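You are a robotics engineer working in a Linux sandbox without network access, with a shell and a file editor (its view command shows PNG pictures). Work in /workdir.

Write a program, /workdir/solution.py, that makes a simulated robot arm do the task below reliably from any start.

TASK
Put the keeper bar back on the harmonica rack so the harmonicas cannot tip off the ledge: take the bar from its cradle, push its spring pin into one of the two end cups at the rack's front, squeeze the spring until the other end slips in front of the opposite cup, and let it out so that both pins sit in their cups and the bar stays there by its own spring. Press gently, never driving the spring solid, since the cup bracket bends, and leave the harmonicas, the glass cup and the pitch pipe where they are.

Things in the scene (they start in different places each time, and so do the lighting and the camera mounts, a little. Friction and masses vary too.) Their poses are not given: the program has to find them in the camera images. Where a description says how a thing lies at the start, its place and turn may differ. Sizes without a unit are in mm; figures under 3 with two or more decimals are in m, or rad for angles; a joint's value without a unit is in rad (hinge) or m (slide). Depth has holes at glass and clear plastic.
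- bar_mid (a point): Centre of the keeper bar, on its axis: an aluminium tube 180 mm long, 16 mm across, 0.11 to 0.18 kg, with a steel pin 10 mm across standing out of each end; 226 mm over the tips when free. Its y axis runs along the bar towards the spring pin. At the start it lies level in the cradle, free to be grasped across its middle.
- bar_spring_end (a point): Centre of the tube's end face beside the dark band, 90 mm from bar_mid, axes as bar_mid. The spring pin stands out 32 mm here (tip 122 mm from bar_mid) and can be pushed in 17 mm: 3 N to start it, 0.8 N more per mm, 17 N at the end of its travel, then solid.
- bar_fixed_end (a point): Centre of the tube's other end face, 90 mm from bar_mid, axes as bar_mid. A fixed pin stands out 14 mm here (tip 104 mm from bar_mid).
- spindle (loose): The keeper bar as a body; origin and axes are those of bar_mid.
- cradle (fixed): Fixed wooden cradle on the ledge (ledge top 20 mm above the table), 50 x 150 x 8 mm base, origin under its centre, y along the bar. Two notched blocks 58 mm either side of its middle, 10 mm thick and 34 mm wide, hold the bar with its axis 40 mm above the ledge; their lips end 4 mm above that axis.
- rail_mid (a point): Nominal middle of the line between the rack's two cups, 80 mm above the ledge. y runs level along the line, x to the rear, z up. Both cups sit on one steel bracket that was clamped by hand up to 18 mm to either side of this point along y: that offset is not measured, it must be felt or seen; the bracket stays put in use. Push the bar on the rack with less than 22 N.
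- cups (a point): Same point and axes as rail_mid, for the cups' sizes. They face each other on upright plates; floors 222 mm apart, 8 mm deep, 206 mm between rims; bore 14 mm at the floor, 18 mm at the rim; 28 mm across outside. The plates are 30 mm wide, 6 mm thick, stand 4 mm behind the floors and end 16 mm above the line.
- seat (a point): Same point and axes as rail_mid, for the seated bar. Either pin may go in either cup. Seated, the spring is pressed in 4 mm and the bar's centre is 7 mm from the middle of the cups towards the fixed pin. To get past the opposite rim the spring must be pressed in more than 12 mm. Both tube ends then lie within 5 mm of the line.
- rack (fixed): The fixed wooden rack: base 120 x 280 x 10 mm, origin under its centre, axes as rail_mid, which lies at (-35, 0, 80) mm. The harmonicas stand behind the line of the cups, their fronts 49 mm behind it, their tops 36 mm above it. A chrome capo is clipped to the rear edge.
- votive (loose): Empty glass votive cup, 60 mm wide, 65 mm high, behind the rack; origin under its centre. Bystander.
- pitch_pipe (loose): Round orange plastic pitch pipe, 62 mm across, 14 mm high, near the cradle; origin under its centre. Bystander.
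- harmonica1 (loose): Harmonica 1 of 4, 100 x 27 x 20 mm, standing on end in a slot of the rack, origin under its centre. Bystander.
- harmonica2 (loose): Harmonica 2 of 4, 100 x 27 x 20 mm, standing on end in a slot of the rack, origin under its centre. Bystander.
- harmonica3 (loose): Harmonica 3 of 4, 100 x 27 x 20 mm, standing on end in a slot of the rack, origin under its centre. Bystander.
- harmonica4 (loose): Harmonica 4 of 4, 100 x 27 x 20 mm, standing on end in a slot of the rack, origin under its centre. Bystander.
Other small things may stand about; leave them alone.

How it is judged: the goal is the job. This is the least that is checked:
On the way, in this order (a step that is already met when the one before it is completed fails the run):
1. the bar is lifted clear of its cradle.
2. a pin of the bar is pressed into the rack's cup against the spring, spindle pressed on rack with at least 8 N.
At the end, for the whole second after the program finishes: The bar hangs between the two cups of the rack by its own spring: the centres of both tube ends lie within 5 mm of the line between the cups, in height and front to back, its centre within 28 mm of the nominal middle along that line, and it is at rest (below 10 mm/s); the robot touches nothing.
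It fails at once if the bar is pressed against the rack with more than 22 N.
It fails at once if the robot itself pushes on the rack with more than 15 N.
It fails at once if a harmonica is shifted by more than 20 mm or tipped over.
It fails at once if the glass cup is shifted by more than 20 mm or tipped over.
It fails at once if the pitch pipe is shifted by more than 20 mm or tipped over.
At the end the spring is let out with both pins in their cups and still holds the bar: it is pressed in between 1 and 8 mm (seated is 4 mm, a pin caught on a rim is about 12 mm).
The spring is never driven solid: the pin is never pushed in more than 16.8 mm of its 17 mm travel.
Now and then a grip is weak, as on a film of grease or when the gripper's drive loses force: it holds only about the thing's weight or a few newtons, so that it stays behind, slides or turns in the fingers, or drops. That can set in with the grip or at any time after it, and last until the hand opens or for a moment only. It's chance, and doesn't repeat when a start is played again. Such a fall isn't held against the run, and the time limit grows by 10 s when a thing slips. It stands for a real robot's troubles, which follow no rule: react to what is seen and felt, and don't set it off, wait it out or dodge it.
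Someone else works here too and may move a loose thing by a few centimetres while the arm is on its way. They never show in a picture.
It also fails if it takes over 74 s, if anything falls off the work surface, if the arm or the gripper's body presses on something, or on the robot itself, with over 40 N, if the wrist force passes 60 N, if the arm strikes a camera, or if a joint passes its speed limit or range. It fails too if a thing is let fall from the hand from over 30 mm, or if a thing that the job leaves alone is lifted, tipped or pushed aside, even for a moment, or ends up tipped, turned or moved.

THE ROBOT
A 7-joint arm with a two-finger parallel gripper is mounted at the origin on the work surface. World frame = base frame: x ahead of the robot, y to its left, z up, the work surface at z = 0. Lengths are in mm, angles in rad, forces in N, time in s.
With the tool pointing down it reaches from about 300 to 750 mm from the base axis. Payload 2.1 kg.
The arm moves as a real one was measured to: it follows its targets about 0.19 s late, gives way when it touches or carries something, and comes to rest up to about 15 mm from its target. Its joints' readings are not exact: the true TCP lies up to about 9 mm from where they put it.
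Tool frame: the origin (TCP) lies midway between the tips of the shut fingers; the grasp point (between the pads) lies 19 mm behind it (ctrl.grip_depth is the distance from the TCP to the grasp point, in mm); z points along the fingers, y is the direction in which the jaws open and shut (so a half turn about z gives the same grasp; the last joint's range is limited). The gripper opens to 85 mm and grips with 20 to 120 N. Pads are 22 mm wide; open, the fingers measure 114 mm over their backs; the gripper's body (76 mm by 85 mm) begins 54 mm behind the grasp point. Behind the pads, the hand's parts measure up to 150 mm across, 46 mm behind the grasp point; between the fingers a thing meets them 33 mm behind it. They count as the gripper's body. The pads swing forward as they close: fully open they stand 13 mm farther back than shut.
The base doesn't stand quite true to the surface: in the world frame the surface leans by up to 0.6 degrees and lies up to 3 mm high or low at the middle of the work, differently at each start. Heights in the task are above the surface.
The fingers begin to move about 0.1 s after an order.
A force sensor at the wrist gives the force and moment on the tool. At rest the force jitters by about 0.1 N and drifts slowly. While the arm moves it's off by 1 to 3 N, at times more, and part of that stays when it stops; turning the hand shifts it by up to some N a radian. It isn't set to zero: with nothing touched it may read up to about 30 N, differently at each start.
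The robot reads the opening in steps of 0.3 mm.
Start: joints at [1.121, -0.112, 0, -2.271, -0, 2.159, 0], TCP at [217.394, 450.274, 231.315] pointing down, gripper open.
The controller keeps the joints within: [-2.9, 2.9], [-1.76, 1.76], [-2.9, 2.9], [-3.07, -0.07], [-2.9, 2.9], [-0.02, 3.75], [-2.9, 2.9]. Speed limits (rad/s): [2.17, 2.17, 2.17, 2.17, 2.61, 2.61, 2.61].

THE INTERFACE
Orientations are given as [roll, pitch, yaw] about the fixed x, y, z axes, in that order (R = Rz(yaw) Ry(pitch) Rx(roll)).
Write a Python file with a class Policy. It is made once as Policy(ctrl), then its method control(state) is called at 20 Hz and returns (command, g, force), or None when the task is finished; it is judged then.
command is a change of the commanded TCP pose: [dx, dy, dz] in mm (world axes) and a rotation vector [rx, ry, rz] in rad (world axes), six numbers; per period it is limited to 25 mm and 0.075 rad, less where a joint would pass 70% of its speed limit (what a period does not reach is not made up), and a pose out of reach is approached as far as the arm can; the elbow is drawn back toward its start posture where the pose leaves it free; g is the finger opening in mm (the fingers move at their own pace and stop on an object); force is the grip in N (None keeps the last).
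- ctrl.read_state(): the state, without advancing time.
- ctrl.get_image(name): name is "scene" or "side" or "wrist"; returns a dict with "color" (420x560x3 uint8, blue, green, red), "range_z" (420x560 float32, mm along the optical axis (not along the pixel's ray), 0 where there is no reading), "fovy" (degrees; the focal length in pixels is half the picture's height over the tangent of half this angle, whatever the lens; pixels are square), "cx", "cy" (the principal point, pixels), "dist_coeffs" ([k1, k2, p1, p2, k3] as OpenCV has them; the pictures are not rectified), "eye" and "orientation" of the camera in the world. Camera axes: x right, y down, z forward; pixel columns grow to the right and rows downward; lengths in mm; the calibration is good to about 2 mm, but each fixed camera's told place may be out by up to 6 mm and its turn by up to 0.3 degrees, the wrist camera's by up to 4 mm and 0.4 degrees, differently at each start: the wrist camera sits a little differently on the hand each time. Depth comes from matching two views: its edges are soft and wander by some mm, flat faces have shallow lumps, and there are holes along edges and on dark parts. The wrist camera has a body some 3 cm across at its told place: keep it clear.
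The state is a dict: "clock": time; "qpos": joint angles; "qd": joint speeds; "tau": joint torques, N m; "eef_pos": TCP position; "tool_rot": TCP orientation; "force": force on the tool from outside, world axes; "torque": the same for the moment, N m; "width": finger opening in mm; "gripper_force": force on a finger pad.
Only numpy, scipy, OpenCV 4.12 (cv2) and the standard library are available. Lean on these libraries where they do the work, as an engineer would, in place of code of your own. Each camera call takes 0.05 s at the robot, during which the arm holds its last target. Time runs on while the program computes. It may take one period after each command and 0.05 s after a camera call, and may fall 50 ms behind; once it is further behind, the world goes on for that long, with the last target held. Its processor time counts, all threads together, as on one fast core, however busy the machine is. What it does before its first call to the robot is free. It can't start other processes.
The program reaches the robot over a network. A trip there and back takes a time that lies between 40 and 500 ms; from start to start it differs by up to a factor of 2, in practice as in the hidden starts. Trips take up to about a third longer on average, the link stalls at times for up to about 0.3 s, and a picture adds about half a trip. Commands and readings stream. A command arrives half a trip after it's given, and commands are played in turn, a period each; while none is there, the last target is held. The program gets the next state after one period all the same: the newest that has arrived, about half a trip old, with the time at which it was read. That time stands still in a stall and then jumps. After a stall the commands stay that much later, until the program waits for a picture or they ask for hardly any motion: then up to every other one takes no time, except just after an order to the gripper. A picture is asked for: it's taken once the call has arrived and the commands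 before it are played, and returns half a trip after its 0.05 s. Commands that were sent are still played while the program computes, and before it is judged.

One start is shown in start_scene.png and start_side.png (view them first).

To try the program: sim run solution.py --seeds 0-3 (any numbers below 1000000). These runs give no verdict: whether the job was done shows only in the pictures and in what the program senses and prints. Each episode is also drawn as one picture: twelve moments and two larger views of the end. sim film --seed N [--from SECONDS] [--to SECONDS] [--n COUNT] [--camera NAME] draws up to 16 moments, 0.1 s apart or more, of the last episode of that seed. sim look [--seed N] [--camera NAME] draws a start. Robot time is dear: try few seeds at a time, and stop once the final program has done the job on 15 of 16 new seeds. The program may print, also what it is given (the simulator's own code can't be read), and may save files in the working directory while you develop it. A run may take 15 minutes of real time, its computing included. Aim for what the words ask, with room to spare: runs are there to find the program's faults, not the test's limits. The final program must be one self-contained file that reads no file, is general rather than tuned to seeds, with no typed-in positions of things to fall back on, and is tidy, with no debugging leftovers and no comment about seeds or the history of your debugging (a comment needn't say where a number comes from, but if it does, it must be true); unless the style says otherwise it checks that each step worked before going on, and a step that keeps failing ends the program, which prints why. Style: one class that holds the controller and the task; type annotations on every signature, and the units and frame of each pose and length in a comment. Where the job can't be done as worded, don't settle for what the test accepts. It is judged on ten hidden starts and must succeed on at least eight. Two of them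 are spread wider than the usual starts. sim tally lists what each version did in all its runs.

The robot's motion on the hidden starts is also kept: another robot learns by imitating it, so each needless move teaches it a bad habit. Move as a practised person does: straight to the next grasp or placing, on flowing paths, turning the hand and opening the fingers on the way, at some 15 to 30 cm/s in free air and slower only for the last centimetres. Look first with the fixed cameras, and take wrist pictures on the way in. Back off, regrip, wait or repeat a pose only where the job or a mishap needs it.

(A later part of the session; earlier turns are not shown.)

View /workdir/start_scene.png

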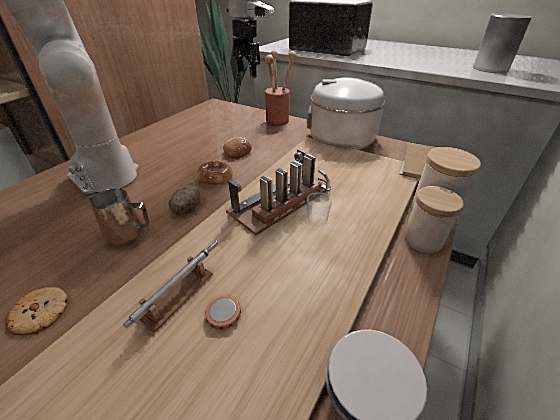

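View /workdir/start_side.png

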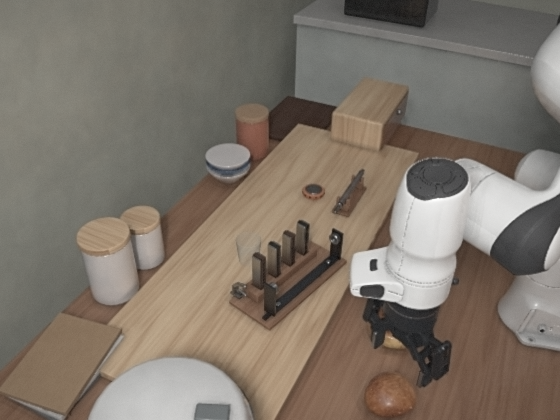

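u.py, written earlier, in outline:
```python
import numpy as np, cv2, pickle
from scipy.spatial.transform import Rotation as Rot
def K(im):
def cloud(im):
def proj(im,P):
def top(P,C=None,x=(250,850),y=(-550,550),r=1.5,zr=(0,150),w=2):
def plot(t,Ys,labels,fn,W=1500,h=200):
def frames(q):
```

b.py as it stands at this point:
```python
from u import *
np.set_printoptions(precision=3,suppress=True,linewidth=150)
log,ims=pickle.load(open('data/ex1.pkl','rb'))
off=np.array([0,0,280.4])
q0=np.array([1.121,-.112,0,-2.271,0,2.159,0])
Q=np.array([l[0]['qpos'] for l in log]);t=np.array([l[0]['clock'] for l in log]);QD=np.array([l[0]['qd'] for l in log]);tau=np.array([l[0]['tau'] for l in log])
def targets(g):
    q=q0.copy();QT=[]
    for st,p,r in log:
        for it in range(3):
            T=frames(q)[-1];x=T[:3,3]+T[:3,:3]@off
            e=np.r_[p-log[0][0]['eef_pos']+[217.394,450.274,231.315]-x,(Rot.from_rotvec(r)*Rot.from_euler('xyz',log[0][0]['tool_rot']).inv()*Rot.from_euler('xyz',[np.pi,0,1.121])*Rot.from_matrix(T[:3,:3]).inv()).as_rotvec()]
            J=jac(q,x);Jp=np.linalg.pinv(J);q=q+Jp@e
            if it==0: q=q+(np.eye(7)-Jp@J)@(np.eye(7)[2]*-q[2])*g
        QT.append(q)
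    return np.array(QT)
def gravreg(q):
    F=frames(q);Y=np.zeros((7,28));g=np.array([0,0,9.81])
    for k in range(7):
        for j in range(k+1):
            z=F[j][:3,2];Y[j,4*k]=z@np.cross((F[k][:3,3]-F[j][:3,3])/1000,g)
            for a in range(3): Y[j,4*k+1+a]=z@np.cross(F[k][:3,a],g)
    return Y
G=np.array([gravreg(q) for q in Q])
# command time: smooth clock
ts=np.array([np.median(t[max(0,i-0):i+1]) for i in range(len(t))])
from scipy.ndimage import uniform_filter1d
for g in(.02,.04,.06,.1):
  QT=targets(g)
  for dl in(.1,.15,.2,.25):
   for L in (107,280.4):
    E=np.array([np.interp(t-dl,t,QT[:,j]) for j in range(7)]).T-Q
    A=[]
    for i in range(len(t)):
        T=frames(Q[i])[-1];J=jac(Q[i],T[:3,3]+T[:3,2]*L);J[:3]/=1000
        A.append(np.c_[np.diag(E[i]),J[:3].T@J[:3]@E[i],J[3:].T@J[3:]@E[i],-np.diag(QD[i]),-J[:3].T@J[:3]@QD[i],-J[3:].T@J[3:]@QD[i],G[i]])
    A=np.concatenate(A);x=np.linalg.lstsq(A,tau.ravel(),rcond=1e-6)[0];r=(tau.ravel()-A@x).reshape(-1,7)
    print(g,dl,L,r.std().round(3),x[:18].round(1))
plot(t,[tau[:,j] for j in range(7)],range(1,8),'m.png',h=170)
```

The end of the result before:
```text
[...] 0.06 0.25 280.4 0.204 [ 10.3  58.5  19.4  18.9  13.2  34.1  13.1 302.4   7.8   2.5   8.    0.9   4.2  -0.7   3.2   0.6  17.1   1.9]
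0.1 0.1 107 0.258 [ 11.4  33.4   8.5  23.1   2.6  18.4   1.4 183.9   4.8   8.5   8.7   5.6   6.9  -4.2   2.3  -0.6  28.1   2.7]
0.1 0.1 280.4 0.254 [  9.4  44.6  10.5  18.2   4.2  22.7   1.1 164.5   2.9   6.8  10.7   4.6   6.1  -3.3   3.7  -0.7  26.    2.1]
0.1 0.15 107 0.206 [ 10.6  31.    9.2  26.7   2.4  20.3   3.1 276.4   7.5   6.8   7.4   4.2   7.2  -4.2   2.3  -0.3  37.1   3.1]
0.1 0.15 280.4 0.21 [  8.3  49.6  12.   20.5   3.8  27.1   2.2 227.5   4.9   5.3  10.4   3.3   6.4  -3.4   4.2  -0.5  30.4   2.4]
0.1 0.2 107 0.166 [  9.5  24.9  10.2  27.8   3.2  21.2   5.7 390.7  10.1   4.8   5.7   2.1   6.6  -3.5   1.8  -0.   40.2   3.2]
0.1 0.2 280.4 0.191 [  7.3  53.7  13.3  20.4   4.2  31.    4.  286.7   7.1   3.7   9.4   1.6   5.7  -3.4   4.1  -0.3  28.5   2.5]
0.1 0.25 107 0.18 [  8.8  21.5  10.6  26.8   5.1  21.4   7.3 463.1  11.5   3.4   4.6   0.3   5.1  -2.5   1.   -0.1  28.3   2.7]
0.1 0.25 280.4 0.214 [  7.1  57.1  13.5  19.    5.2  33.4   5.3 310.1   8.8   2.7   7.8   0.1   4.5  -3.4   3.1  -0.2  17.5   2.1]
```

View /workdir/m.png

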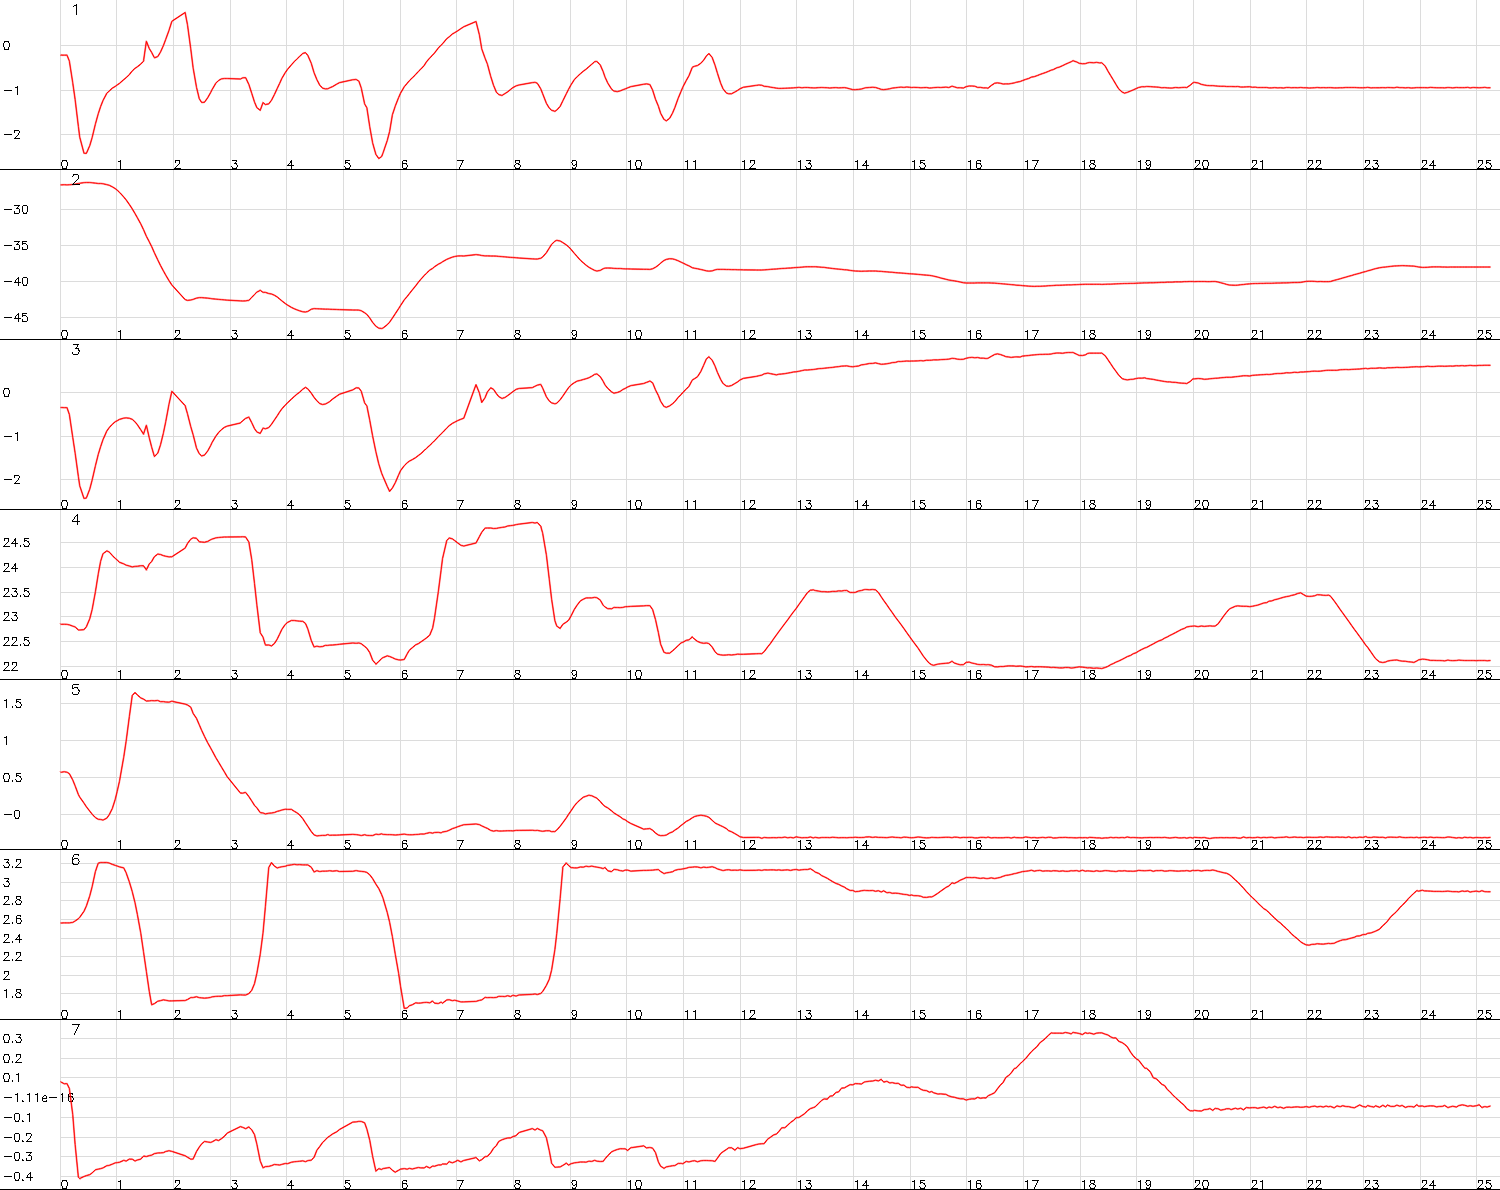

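```bash
cd /workdir; cat > c.py <<'E'
from u import *
np.set_printoptions(precision=3,suppress=True,linewidth=150)
log,ims=pickle.load(open('data/ex1.pkl','rb'))
rows=[];r2=[];tops=[]
for k,(im,s) in enumerate(ims):
    P,m=cloud(im);z=P[...,2]
    sel=m&(abs(z-20)<9)&(P[...,0]>440)&(P[...,0]<700)
    for it in range(5):
        A=np.c_[P[sel][:,:2]-im['eye'][:2],np.ones(sel.sum())];c=np.linalg.lstsq(A,z[sel],rcond=None)[0]
        h=z-((P[...,:2]-im['eye'][:2])@c[:2]+c[2]);sel=m&(abs(h)<2)
    print(k,im['eye'],np.degrees(c[:2]),c[2],h[sel].std())
    if k>=3:
        q=P[m&(h>85)&(h<100)&(P[...,0]<590)&(P[...,1]<-300)];hh=h[m&(h>85)&(h<100)&(P[...,0]<590)&(P[...,1]<-300)]
        print('  ',q.mean(0),np.percentile(hh,[50,80,95]))
        mm=m&(h>70)
        tops.append(top(np.c_[P[mm][:,:2],h[mm]],x=(540,620),y=(-370,-290),r=.25,zr=(75,100),w=2))
    else:
        mm=m&(h>30)&(h<60);print('  ',np.percentile(h[mm],[50,80,95]),P[mm][:,1].min(),P[mm][:,1].max())
    box={1:(200,80),2:(185,140),4:(230,0),5:(220,20),6:(195,100)}.get(k)
    if box:
        sl=np.s_[box[1]:box[1]+100,box[0]:box[0]+100]
        a=cv2.resize(im['color'][sl],None,fx=4,fy=4,interpolation=0)
        b=cv2.applyColorMap(np.clip(h*2.5,0,255).astype(np.uint8),cv2.COLORMAP_TURBO)*m[...,None]
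        b=cv2.resize(b[sl],None,fx=4,fy=4,interpolation=0)
        rows.append(np.vstack([a,b,a//2+b//2]))
    r2.append(cv2.resize(cv2.applyColorMap(np.clip(h*40+128,0,255).astype(np.uint8),cv2.COLORMAP_TURBO),None,fx=.7,fy=.7))
cv2.imwrite('m.png',np.hstack(rows));T=np.hstack(tops);R=np.vstack([np.hstack(r2[:4]),np.hstack(r2[4:])])
cv2.imwrite('m2.png',np.vstack([T[:,:R.shape[1]],R]))
E
python3 c.py
```

View /workdir/m.png

View /workdir/m2.png

```text
0 [574.928 192.075 340.944] [ 0.502 -0.187] 24.103754488503625 0.741287155663787
   [45.496 47.932 52.755] 187.854012043821 568.5339685446372
1 [589.179 193.469 337.587] [ 0.523 -0.204] 24.094480180316026 0.7417293330288427
   [45.712 48.039 53.712] 188.55314746306388 560.3738069934909
2 [595.936 155.084 269.791] [ 0.499 -0.2  ] 24.035201225508892 0.6888957027473225
   [45.989 47.704 48.508] 188.5409540603808 441.58031481851174
3 [ 560.675 -193.091  390.341] [ 0.186 -0.677] 24.283291794546315 0.782536443005592
/workdir/c.py:14: RuntimeWarning: Mean of empty slice.
  print('  ',q.mean(0),np.percentile(hh,[50,80,95]))
numpy/_core/_methods.py:136: RuntimeWarning: invalid value encountered in divide
  ret = um.true_divide(
Traceback (most recent call last):
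  File "/workdir/c.py", line 14, in <module>
    print('  ',q.mean(0),np.percentile(hh,[50,80,95]))
                         ~~~~~~~~~~~~~^^^^^^^^^^^^^^^
IndexError: index -1 is out of bounds for axis 0 with size 0
```

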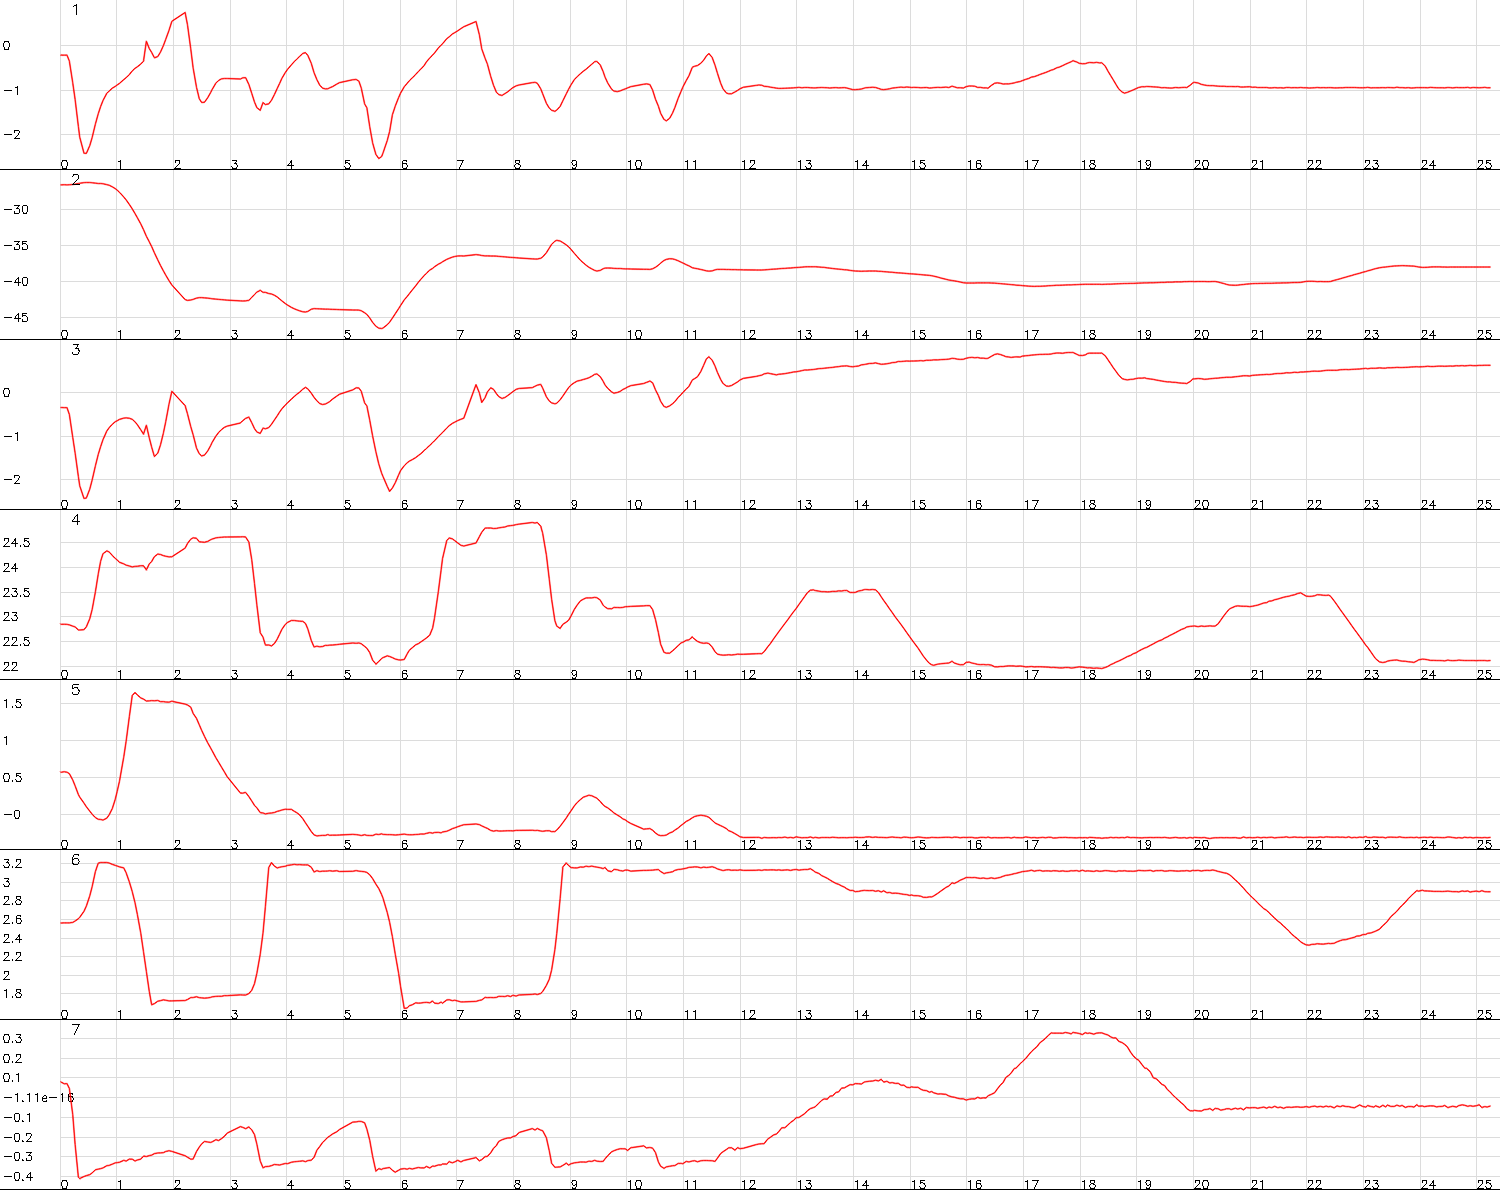

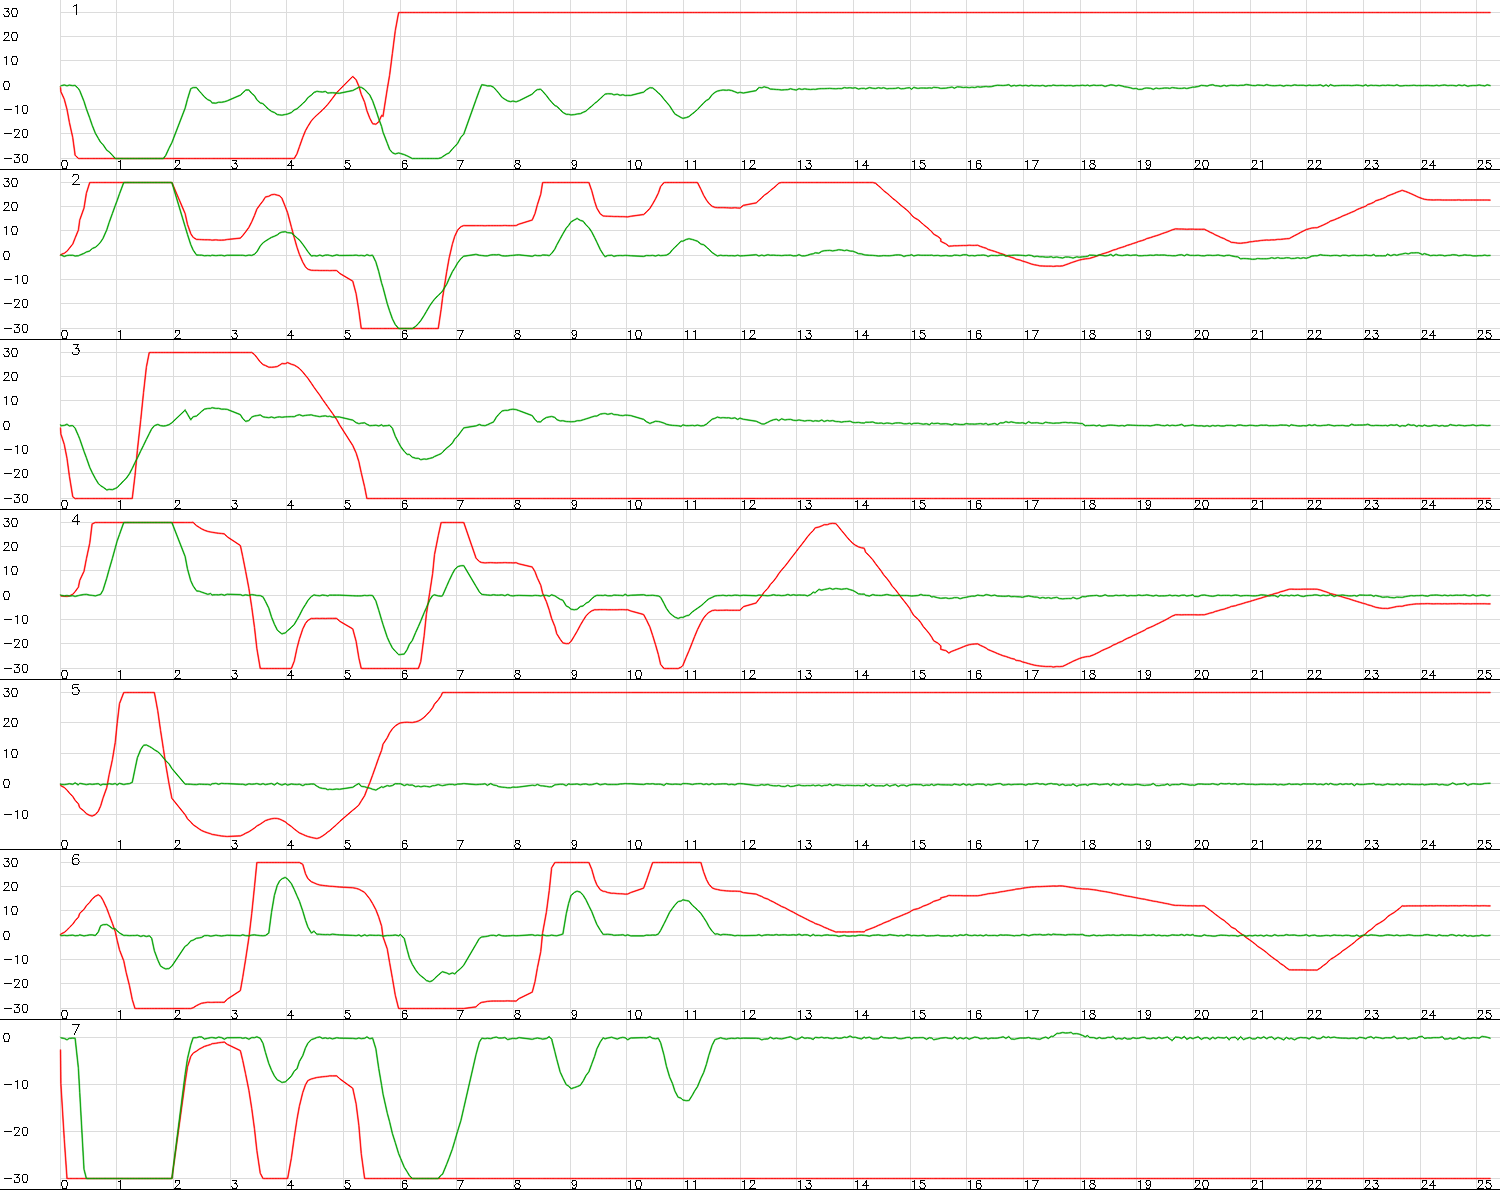

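```bash
cd /workdir; rm m.png m2.png; sed -i 's/(P\[...,0\]<590)&(P\[...,1\]<-300)/(P[...,0]<570)\&(P[...,1]<-230)/g; s/x=(540,620),y=(-370,-290)/x=(500,580),y=(-310,-230)/' c.py; python3 c.py
```

View /workdir/m.png

View /workdir/m2.png

```text
0 [574.928 192.075 340.944] [ 0.502 -0.187] 24.103754488503625 0.741287155663787
   [45.496 47.932 52.755] 187.854012043821 568.5339685446372
1 [589.179 193.469 337.587] [ 0.523 -0.204] 24.094480180316026 0.7417293330288427
   [45.712 48.039 53.712] 188.55314746306388 560.3738069934909
2 [595.936 155.084 269.791] [ 0.499 -0.2  ] 24.035201225508892 0.6888957027473225
   [45.989 47.704 48.508] 188.5409540603808 441.58031481851174
3 [ 560.675 -193.091  390.341] [ 0.186 -0.677] 24.283291794546315 0.782536443005592
   [ 562.393 -263.388  116.813] [92.112 93.317 94.555]
4 [ 560.114 -200.958  393.553] [ 0.188 -0.695] 24.322111160664807 0.7840670955947445
   [ 561.874 -266.854  117.806] [92.697 95.412 96.854]
5 [ 558.445 -240.534  338.998] [ 0.143 -0.695] 24.549182109619192 0.7478156979798098
   [ 560.9   -265.959  117.763] [92.842 95.644 96.949]
6 [ 538.65  -287.289  300.17 ] [ 0.088 -0.717] 24.868081444517397 0.7180040337570948
   [ 559.962 -265.851  117.717] [93.08  96.291 97.19 ]
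7 [ 539.309 -287.369  300.835] [ 0.093 -0.729] 24.867409339218437 0.7183781405728676
   [ 560.067 -265.82   117.708] [93.063 96.274 97.215]
```

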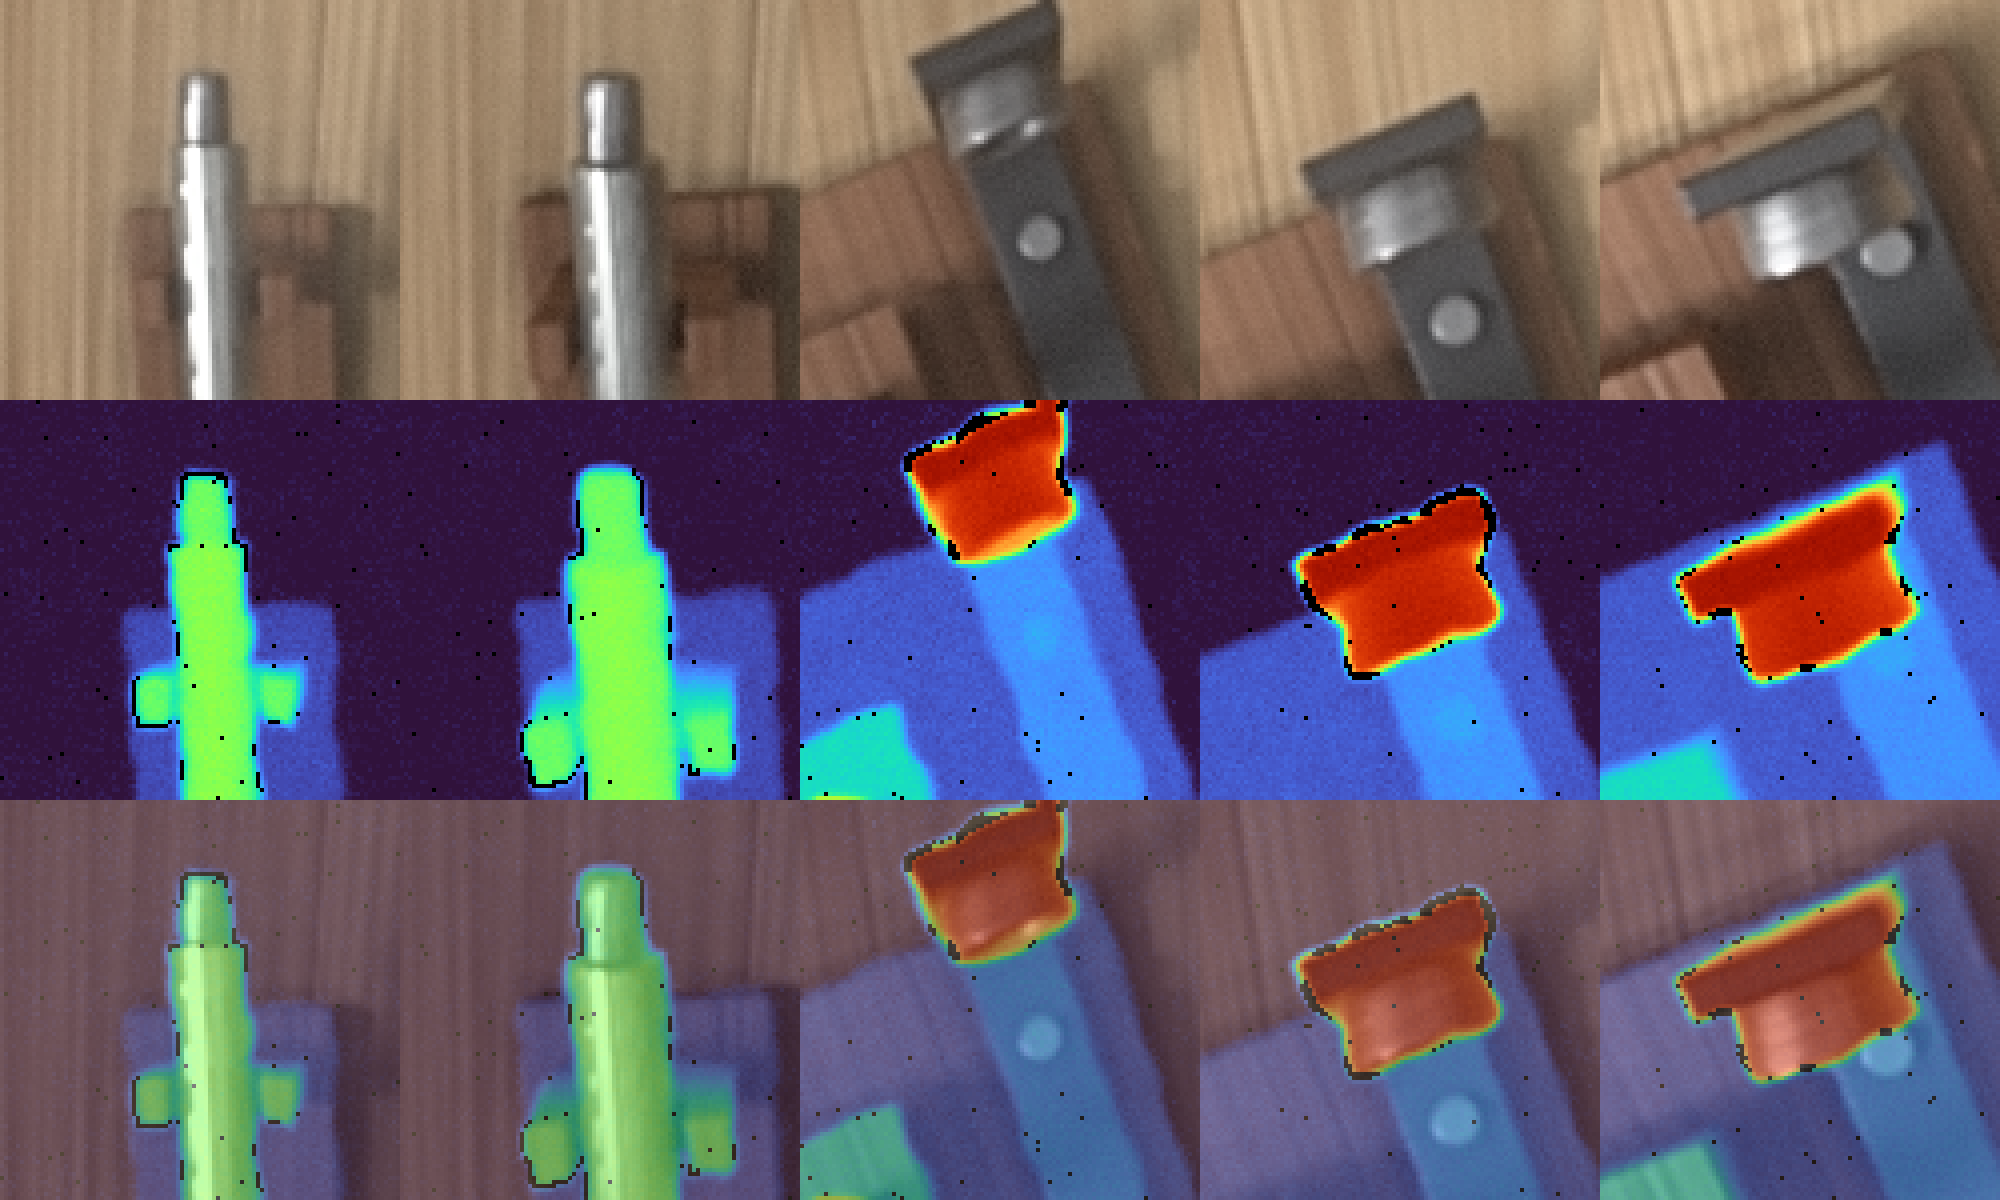

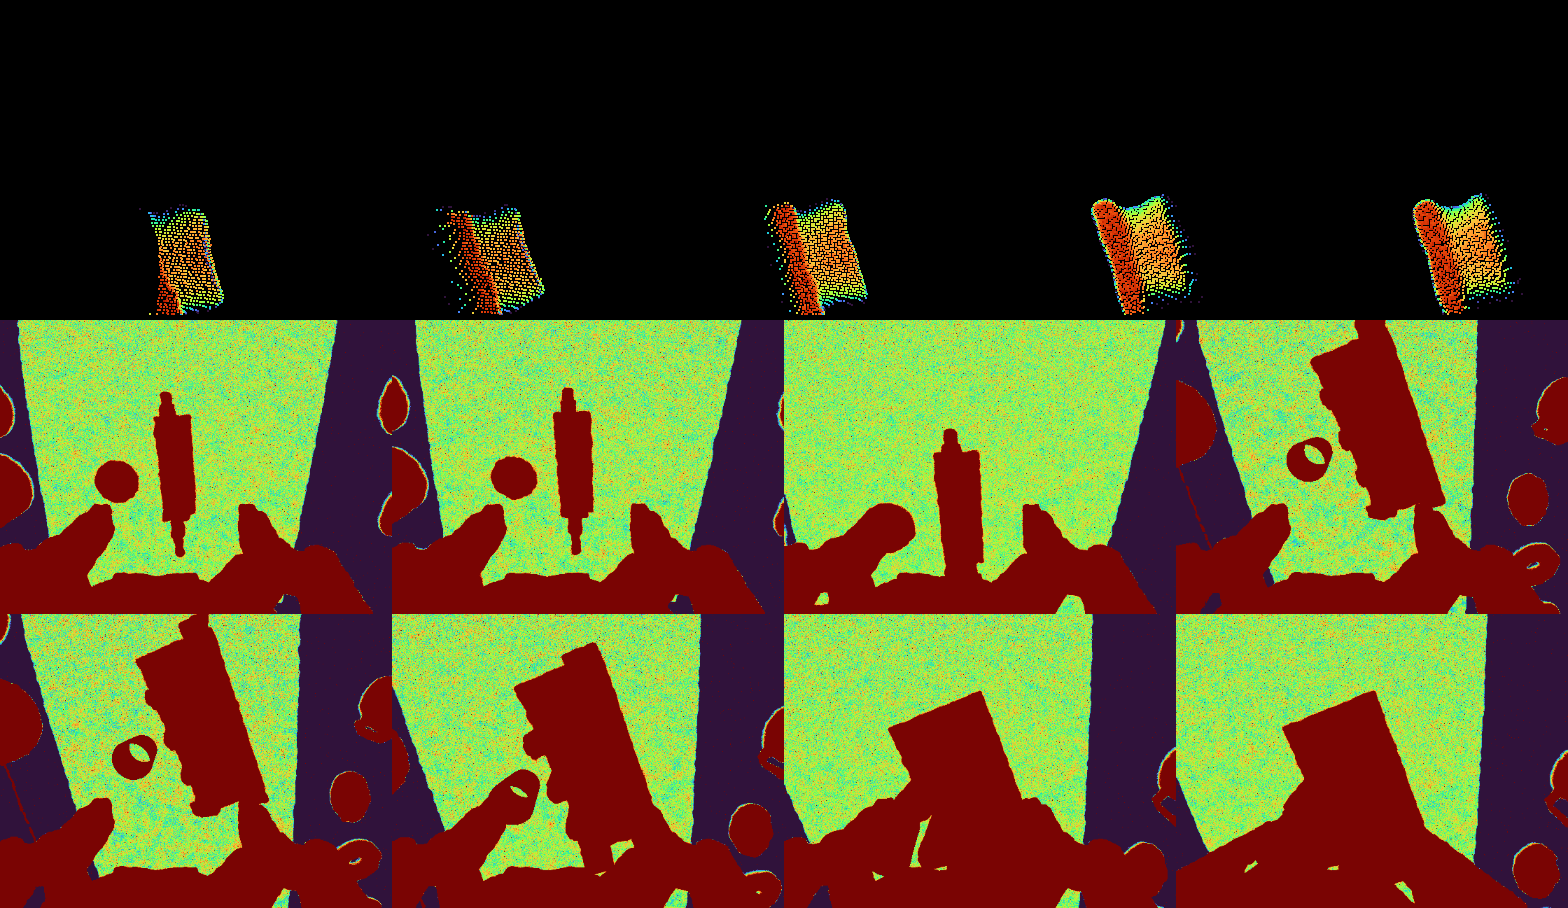

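```bash
cd /workdir; cat > arm.py <<'E'
from u import *
KQ=np.array([40,30,50,25,35,25,10.]);DQ=np.array([4,6,5,5,3,2,1.]);KX=np.array([400,400,400,15,15,15.]);DX=np.array([37,37,37,2,2,2.])
LM=[(4.97,(.0039,.002,-.0476),(.70,.70,.009)),(.647,(-.003,-.0287,.0035),(.008,.028,.026)),(3.229,(.0275,.0393,-.0665),(.037,.036,.011)),(3.588,(-.053,.104,.0275),(.026,.02,.028)),(1.226,(-.012,.041,-.038),(.0355,.029,.0086)),(1.667,(.06,-.014,-.0105),(.002,.004,.005)),(1.8,(.004,-.002,.125),(.022,.02,.006))]
def JJ(F,p):
    Z=np.array([T[:3,2] for T in F]);O=np.array([T[:3,3] for T in F])
    return np.vstack([np.cross(Z,(p-O)/1000).T,Z.T])
def mass(F,arm):
    M=np.eye(7)*arm
    for k,(m,c,I) in enumerate(LM):
        R=F[k][:3,:3];J=JJ(F,F[k][:3,3]+R@c*1000);J[:,k+1:]=0
        M+=m*J[:3].T@J[:3]+J[3:].T@R@np.diag(I)@R.T@J[3:]
    return M
def fk(q):
    F=frames(q);return F[-1][:3,3]+F[-1][:3,2]*280.4,F[-1][:3,:3],F
q0=np.array([1.121,-.112,0,-2.271,0,2.159,0])
def ik(q,p,R,g):
    for it in range(3):
        x,Rx,F=fk(q);e=np.r_[(p-x)/1000,cv2.Rodrigues(R@Rx.T)[0][:,0]];J=JJ(F,x);Jp=np.linalg.pinv(J);q=q+Jp@e
        if it==0:q=q+(np.eye(7)-Jp@J)[:,2]*-q[2]*g
    return q
class Arm:
    def __init__(s,fr=(.9,1.1,.85,.8,.9,.68,.33),arm=.1,ks=1):
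        s.q=q0.copy();s.v=np.zeros(7);s.fr=np.array(fr);s.arm=arm;s.ks=ks;s.lam=np.zeros(7)
    def step(s,qt,T,ext=None,dt=.005):
        x,R,F=fk(s.q);J=JJ(F,F[-1][:3,3]+F[-1][:3,2]*107);Jt=JJ(F,x);qq=s.q.copy()
        K=(np.diag(KQ)+J.T@(KX[:,None]*J))*s.ks;D=np.diag(DQ)+J.T@(DX[:,None]*J);M=mass(F,s.arm)
        A=np.linalg.inv(M+dt*D)*dt;n=max(1,round(T/dt));s.W=np.zeros(6)
        for i in range(n):
            tau=K@(qt(i/n)-s.q)-D@s.v;s.tau=tau
            if ext:
                d=Jt@(s.q-qq);s.W=ext(x+d[:3]*1000,cv2.Rodrigues(d[3:])[0]@R);tau=tau+Jt.T@s.W
            v=s.v+A@(tau+s.lam)
            for it in range(2):
                for j in range(7):
                    l=min(max(s.lam[j]-v[j]/A[j,j],-s.fr[j]),s.fr[j]);v=v+A[:,j]*(l-s.lam[j]);s.lam[j]=l
            s.v=v;s.q=s.q+v*dt
E
cat > fit.py <<'E'
from arm import *
from scipy.optimize import least_squares
np.set_printoptions(precision=3,suppress=True,linewidth=150)
log,ims=pickle.load(open('data/ex1.pkl','rb'))
Q=np.array([l[0]['qpos'] for l in log]);t=np.array([l[0]['clock'] for l in log]);QD=np.array([l[0]['qd'] for l in log]);tau=np.array([l[0]['tau'] for l in log])
exec(open('b.py').read().split('def gravreg')[1].split('# command')[0].join(['def gravreg','']))
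x0,R0,_=fk(q0)
def targets(g):
    q=q0.copy();o=[]
    for st,p,r in log:
        q=ik(q,p-log[0][0]['eef_pos']+x0,(Rot.from_rotvec(r)*Rot.from_euler('xyz',log[0][0]['tool_rot']).inv()).as_matrix()@R0,g);o.append(q)
    return np.array(o)
Js=[];Ms=[]
for q in Q:
    F=frames(q);Js.append(JJ(F,F[-1][:3,3]+F[-1][:3,2]*107));Ms.append(mass(F,.1))
Js=np.array(Js);Ks=np.diag(KQ)+np.einsum('nij,i,nik->njk',Js,KX,Js);Ds=np.diag(DQ)+np.einsum('nij,i,nik->njk',Js,DX,Js)
GG=G.reshape(-1,28)
for g in(.03,.035,.04,.045,.05):
  QT=targets(g)
  for dl in(.19,.21,.23):
    E=np.array([np.interp(t-dl,t,QT[:,j]) for j in range(7)]).T-Q
    u=np.einsum('njk,nk->nj',Ks,E)-np.einsum('njk,nk->nj',Ds,QD)
    x=np.linalg.lstsq(GG,(tau-u).ravel(),rcond=1e-6)[0];r=tau-u-(GG@x).reshape(-1,7);print(g,dl,r.std(0))
QT=targets(.04)
E=np.array([np.interp(t-.21,t,QT[:,j]) for j in range(7)]).T-Q
u=np.einsum('njk,nk->nj',Ks,E)-np.einsum('njk,nk->nj',Ds,QD)
x=np.linalg.lstsq(GG,(tau-u).ravel(),rcond=1e-6)[0];ug=tau-(GG@x).reshape(-1,7)
from scipy.ndimage import gaussian_filter1d as gf
acc=np.gradient(gf(QD,1,axis=0),axis=0)/np.maximum(np.gradient(t),.04)[:,None]
fr=ug-np.einsum('njk,nk->nj',np.array(Ms),acc)
for j in range(7): print(j,[np.median(fr[(QD[:,j]*s>.008),j]).round(2) for s in(1,-1)])
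plot(t,[np.c_[u[:,j],ug[:,j],fr[:,j],np.clip(QD[:,j]*20,-1,1)] for j in range(7)],range(1,8),'m.png',h=170)
a=Arm();S=[];tt=0
for k in range(len(t)):
    n=round((t[k]-tt)/.005)
    if n>0:
        a.step(lambda u:np.array([np.interp(tt+u*n*.005-.21,t,QT[:,j]) for j in range(7)]),n*.005);tt+=n*.005
    S.append(a.q)
S=np.array(S)
plot(t,[(S-Q)*1000,[fk(s)[0]-fk(q)[0] for s,q in zip(S,Q)]],['dq','dx'],'m2.png',h=300)
E
python3 fit.py
cat > d.py <<'E'
from u import *
log,ims=pickle.load(open('data/ex1.pkl','rb'))
o=[]
for k in (4,5):
    im=ims[k][0];P,m=cloud(im);z=P[...,2]
    sel=m&(abs(z-20)<9)&(P[...,0]>440)&(P[...,0]<700)
    for it in range(5):
        A=np.c_[P[sel][:,:2],np.ones(sel.sum())];c=np.linalg.lstsq(A,z[sel],rcond=None)[0]
        h=z-(P[...,:2]@c[:2]+c[2]);sel=m&(abs(h)<2)
    a=np.radians(15.3);Rz=np.array([[np.cos(a),np.sin(a)],[-np.sin(a),np.cos(a)]])
    X=np.c_[(P[m][:,:2]-[566,-268])@Rz.T-[0,115],h[m]]
    o.append(top(X,x=(-60,160),y=(-190,190),r=.5,zr=(0,50),w=3))
    s=(abs(X[:,1])<70)&(X[:,0]>-40)&(X[:,0]<110)
    I=np.full((260,760,3),255,np.uint8)
    for x in range(-40,111,10):cv2.line(I,((x+40)*5,0),((x+40)*5,260),(200,200,200));cv2.putText(I,str(x),((x+40)*5,10),0,.35,0)
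    for x in range(0,50,10):cv2.line(I,(0,250-x*5),(760,250-x*5),(200,200,200))
    s&=X[:,2]<48
    I[np.clip(250-X[s,2]*5,0,259).astype(int),((X[s,0]+40)*5).astype(int)]=0;o[-1]=np.vstack([o[-1],I])
cv2.imwrite('m3.png',np.hstack(o))
E
python3 d.py
```

View /workdir/m.png

View /workdir/m2.png

View /workdir/m3.png

```text
0.03 0.19 [0.704 0.382 0.892 0.239 0.192 0.051 0.095]
0.03 0.21 [0.53  0.262 0.686 0.151 0.189 0.028 0.049]
0.03 0.23 [0.617 0.221 0.631 0.156 0.186 0.061 0.06 ]
0.035 0.19 [0.582 0.328 0.673 0.217 0.098 0.064 0.096]
0.035 0.21 [0.306 0.183 0.408 0.111 0.096 0.023 0.042]
0.035 0.23 [0.4   0.131 0.366 0.116 0.097 0.04  0.048]
0.04 0.19 [0.607 0.308 0.587 0.213 0.056 0.079 0.098]
0.04 0.21 [0.289 0.156 0.303 0.099 0.058 0.036 0.041]
0.04 0.23 [0.328 0.107 0.309 0.102 0.068 0.029 0.042]
0.045 0.19 [0.711 0.312 0.589 0.22  0.088 0.093 0.101]
0.045 0.21 [0.424 0.171 0.354 0.109 0.092 0.05  0.044]
0.045 0.23 [0.398 0.14  0.4   0.108 0.102 0.029 0.04 ]
0.05 0.19 [0.838 0.328 0.632 0.234 0.135 0.104 0.104]
0.05 0.21 [0.58  0.205 0.452 0.13  0.139 0.062 0.049]
0.05 0.23 [0.521 0.186 0.516 0.124 0.147 0.035 0.043]
0 [np.float64(nan), np.float64(-0.9)]
1 [np.float64(-0.49), np.float64(-2.7)]
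2 [np.float64(0.65), np.float64(-0.61)]
3 [np.float64(1.83), np.float64(0.39)]
4 [np.float64(0.94), np.float64(-0.88)]
5 [np.float64(0.84), np.float64(-0.57)]
6 [np.float64(0.33), np.float64(-0.34)]
numpy/_core/fromnumeric.py:3860: RuntimeWarning: Mean of empty slice.
  return _methods._mean(a, axis=axis, dtype=dtype,
numpy/_core/_methods.py:144: RuntimeWarning: invalid value encountered in scalar divide
  ret = ret.dtype.type(ret / rcount)
```

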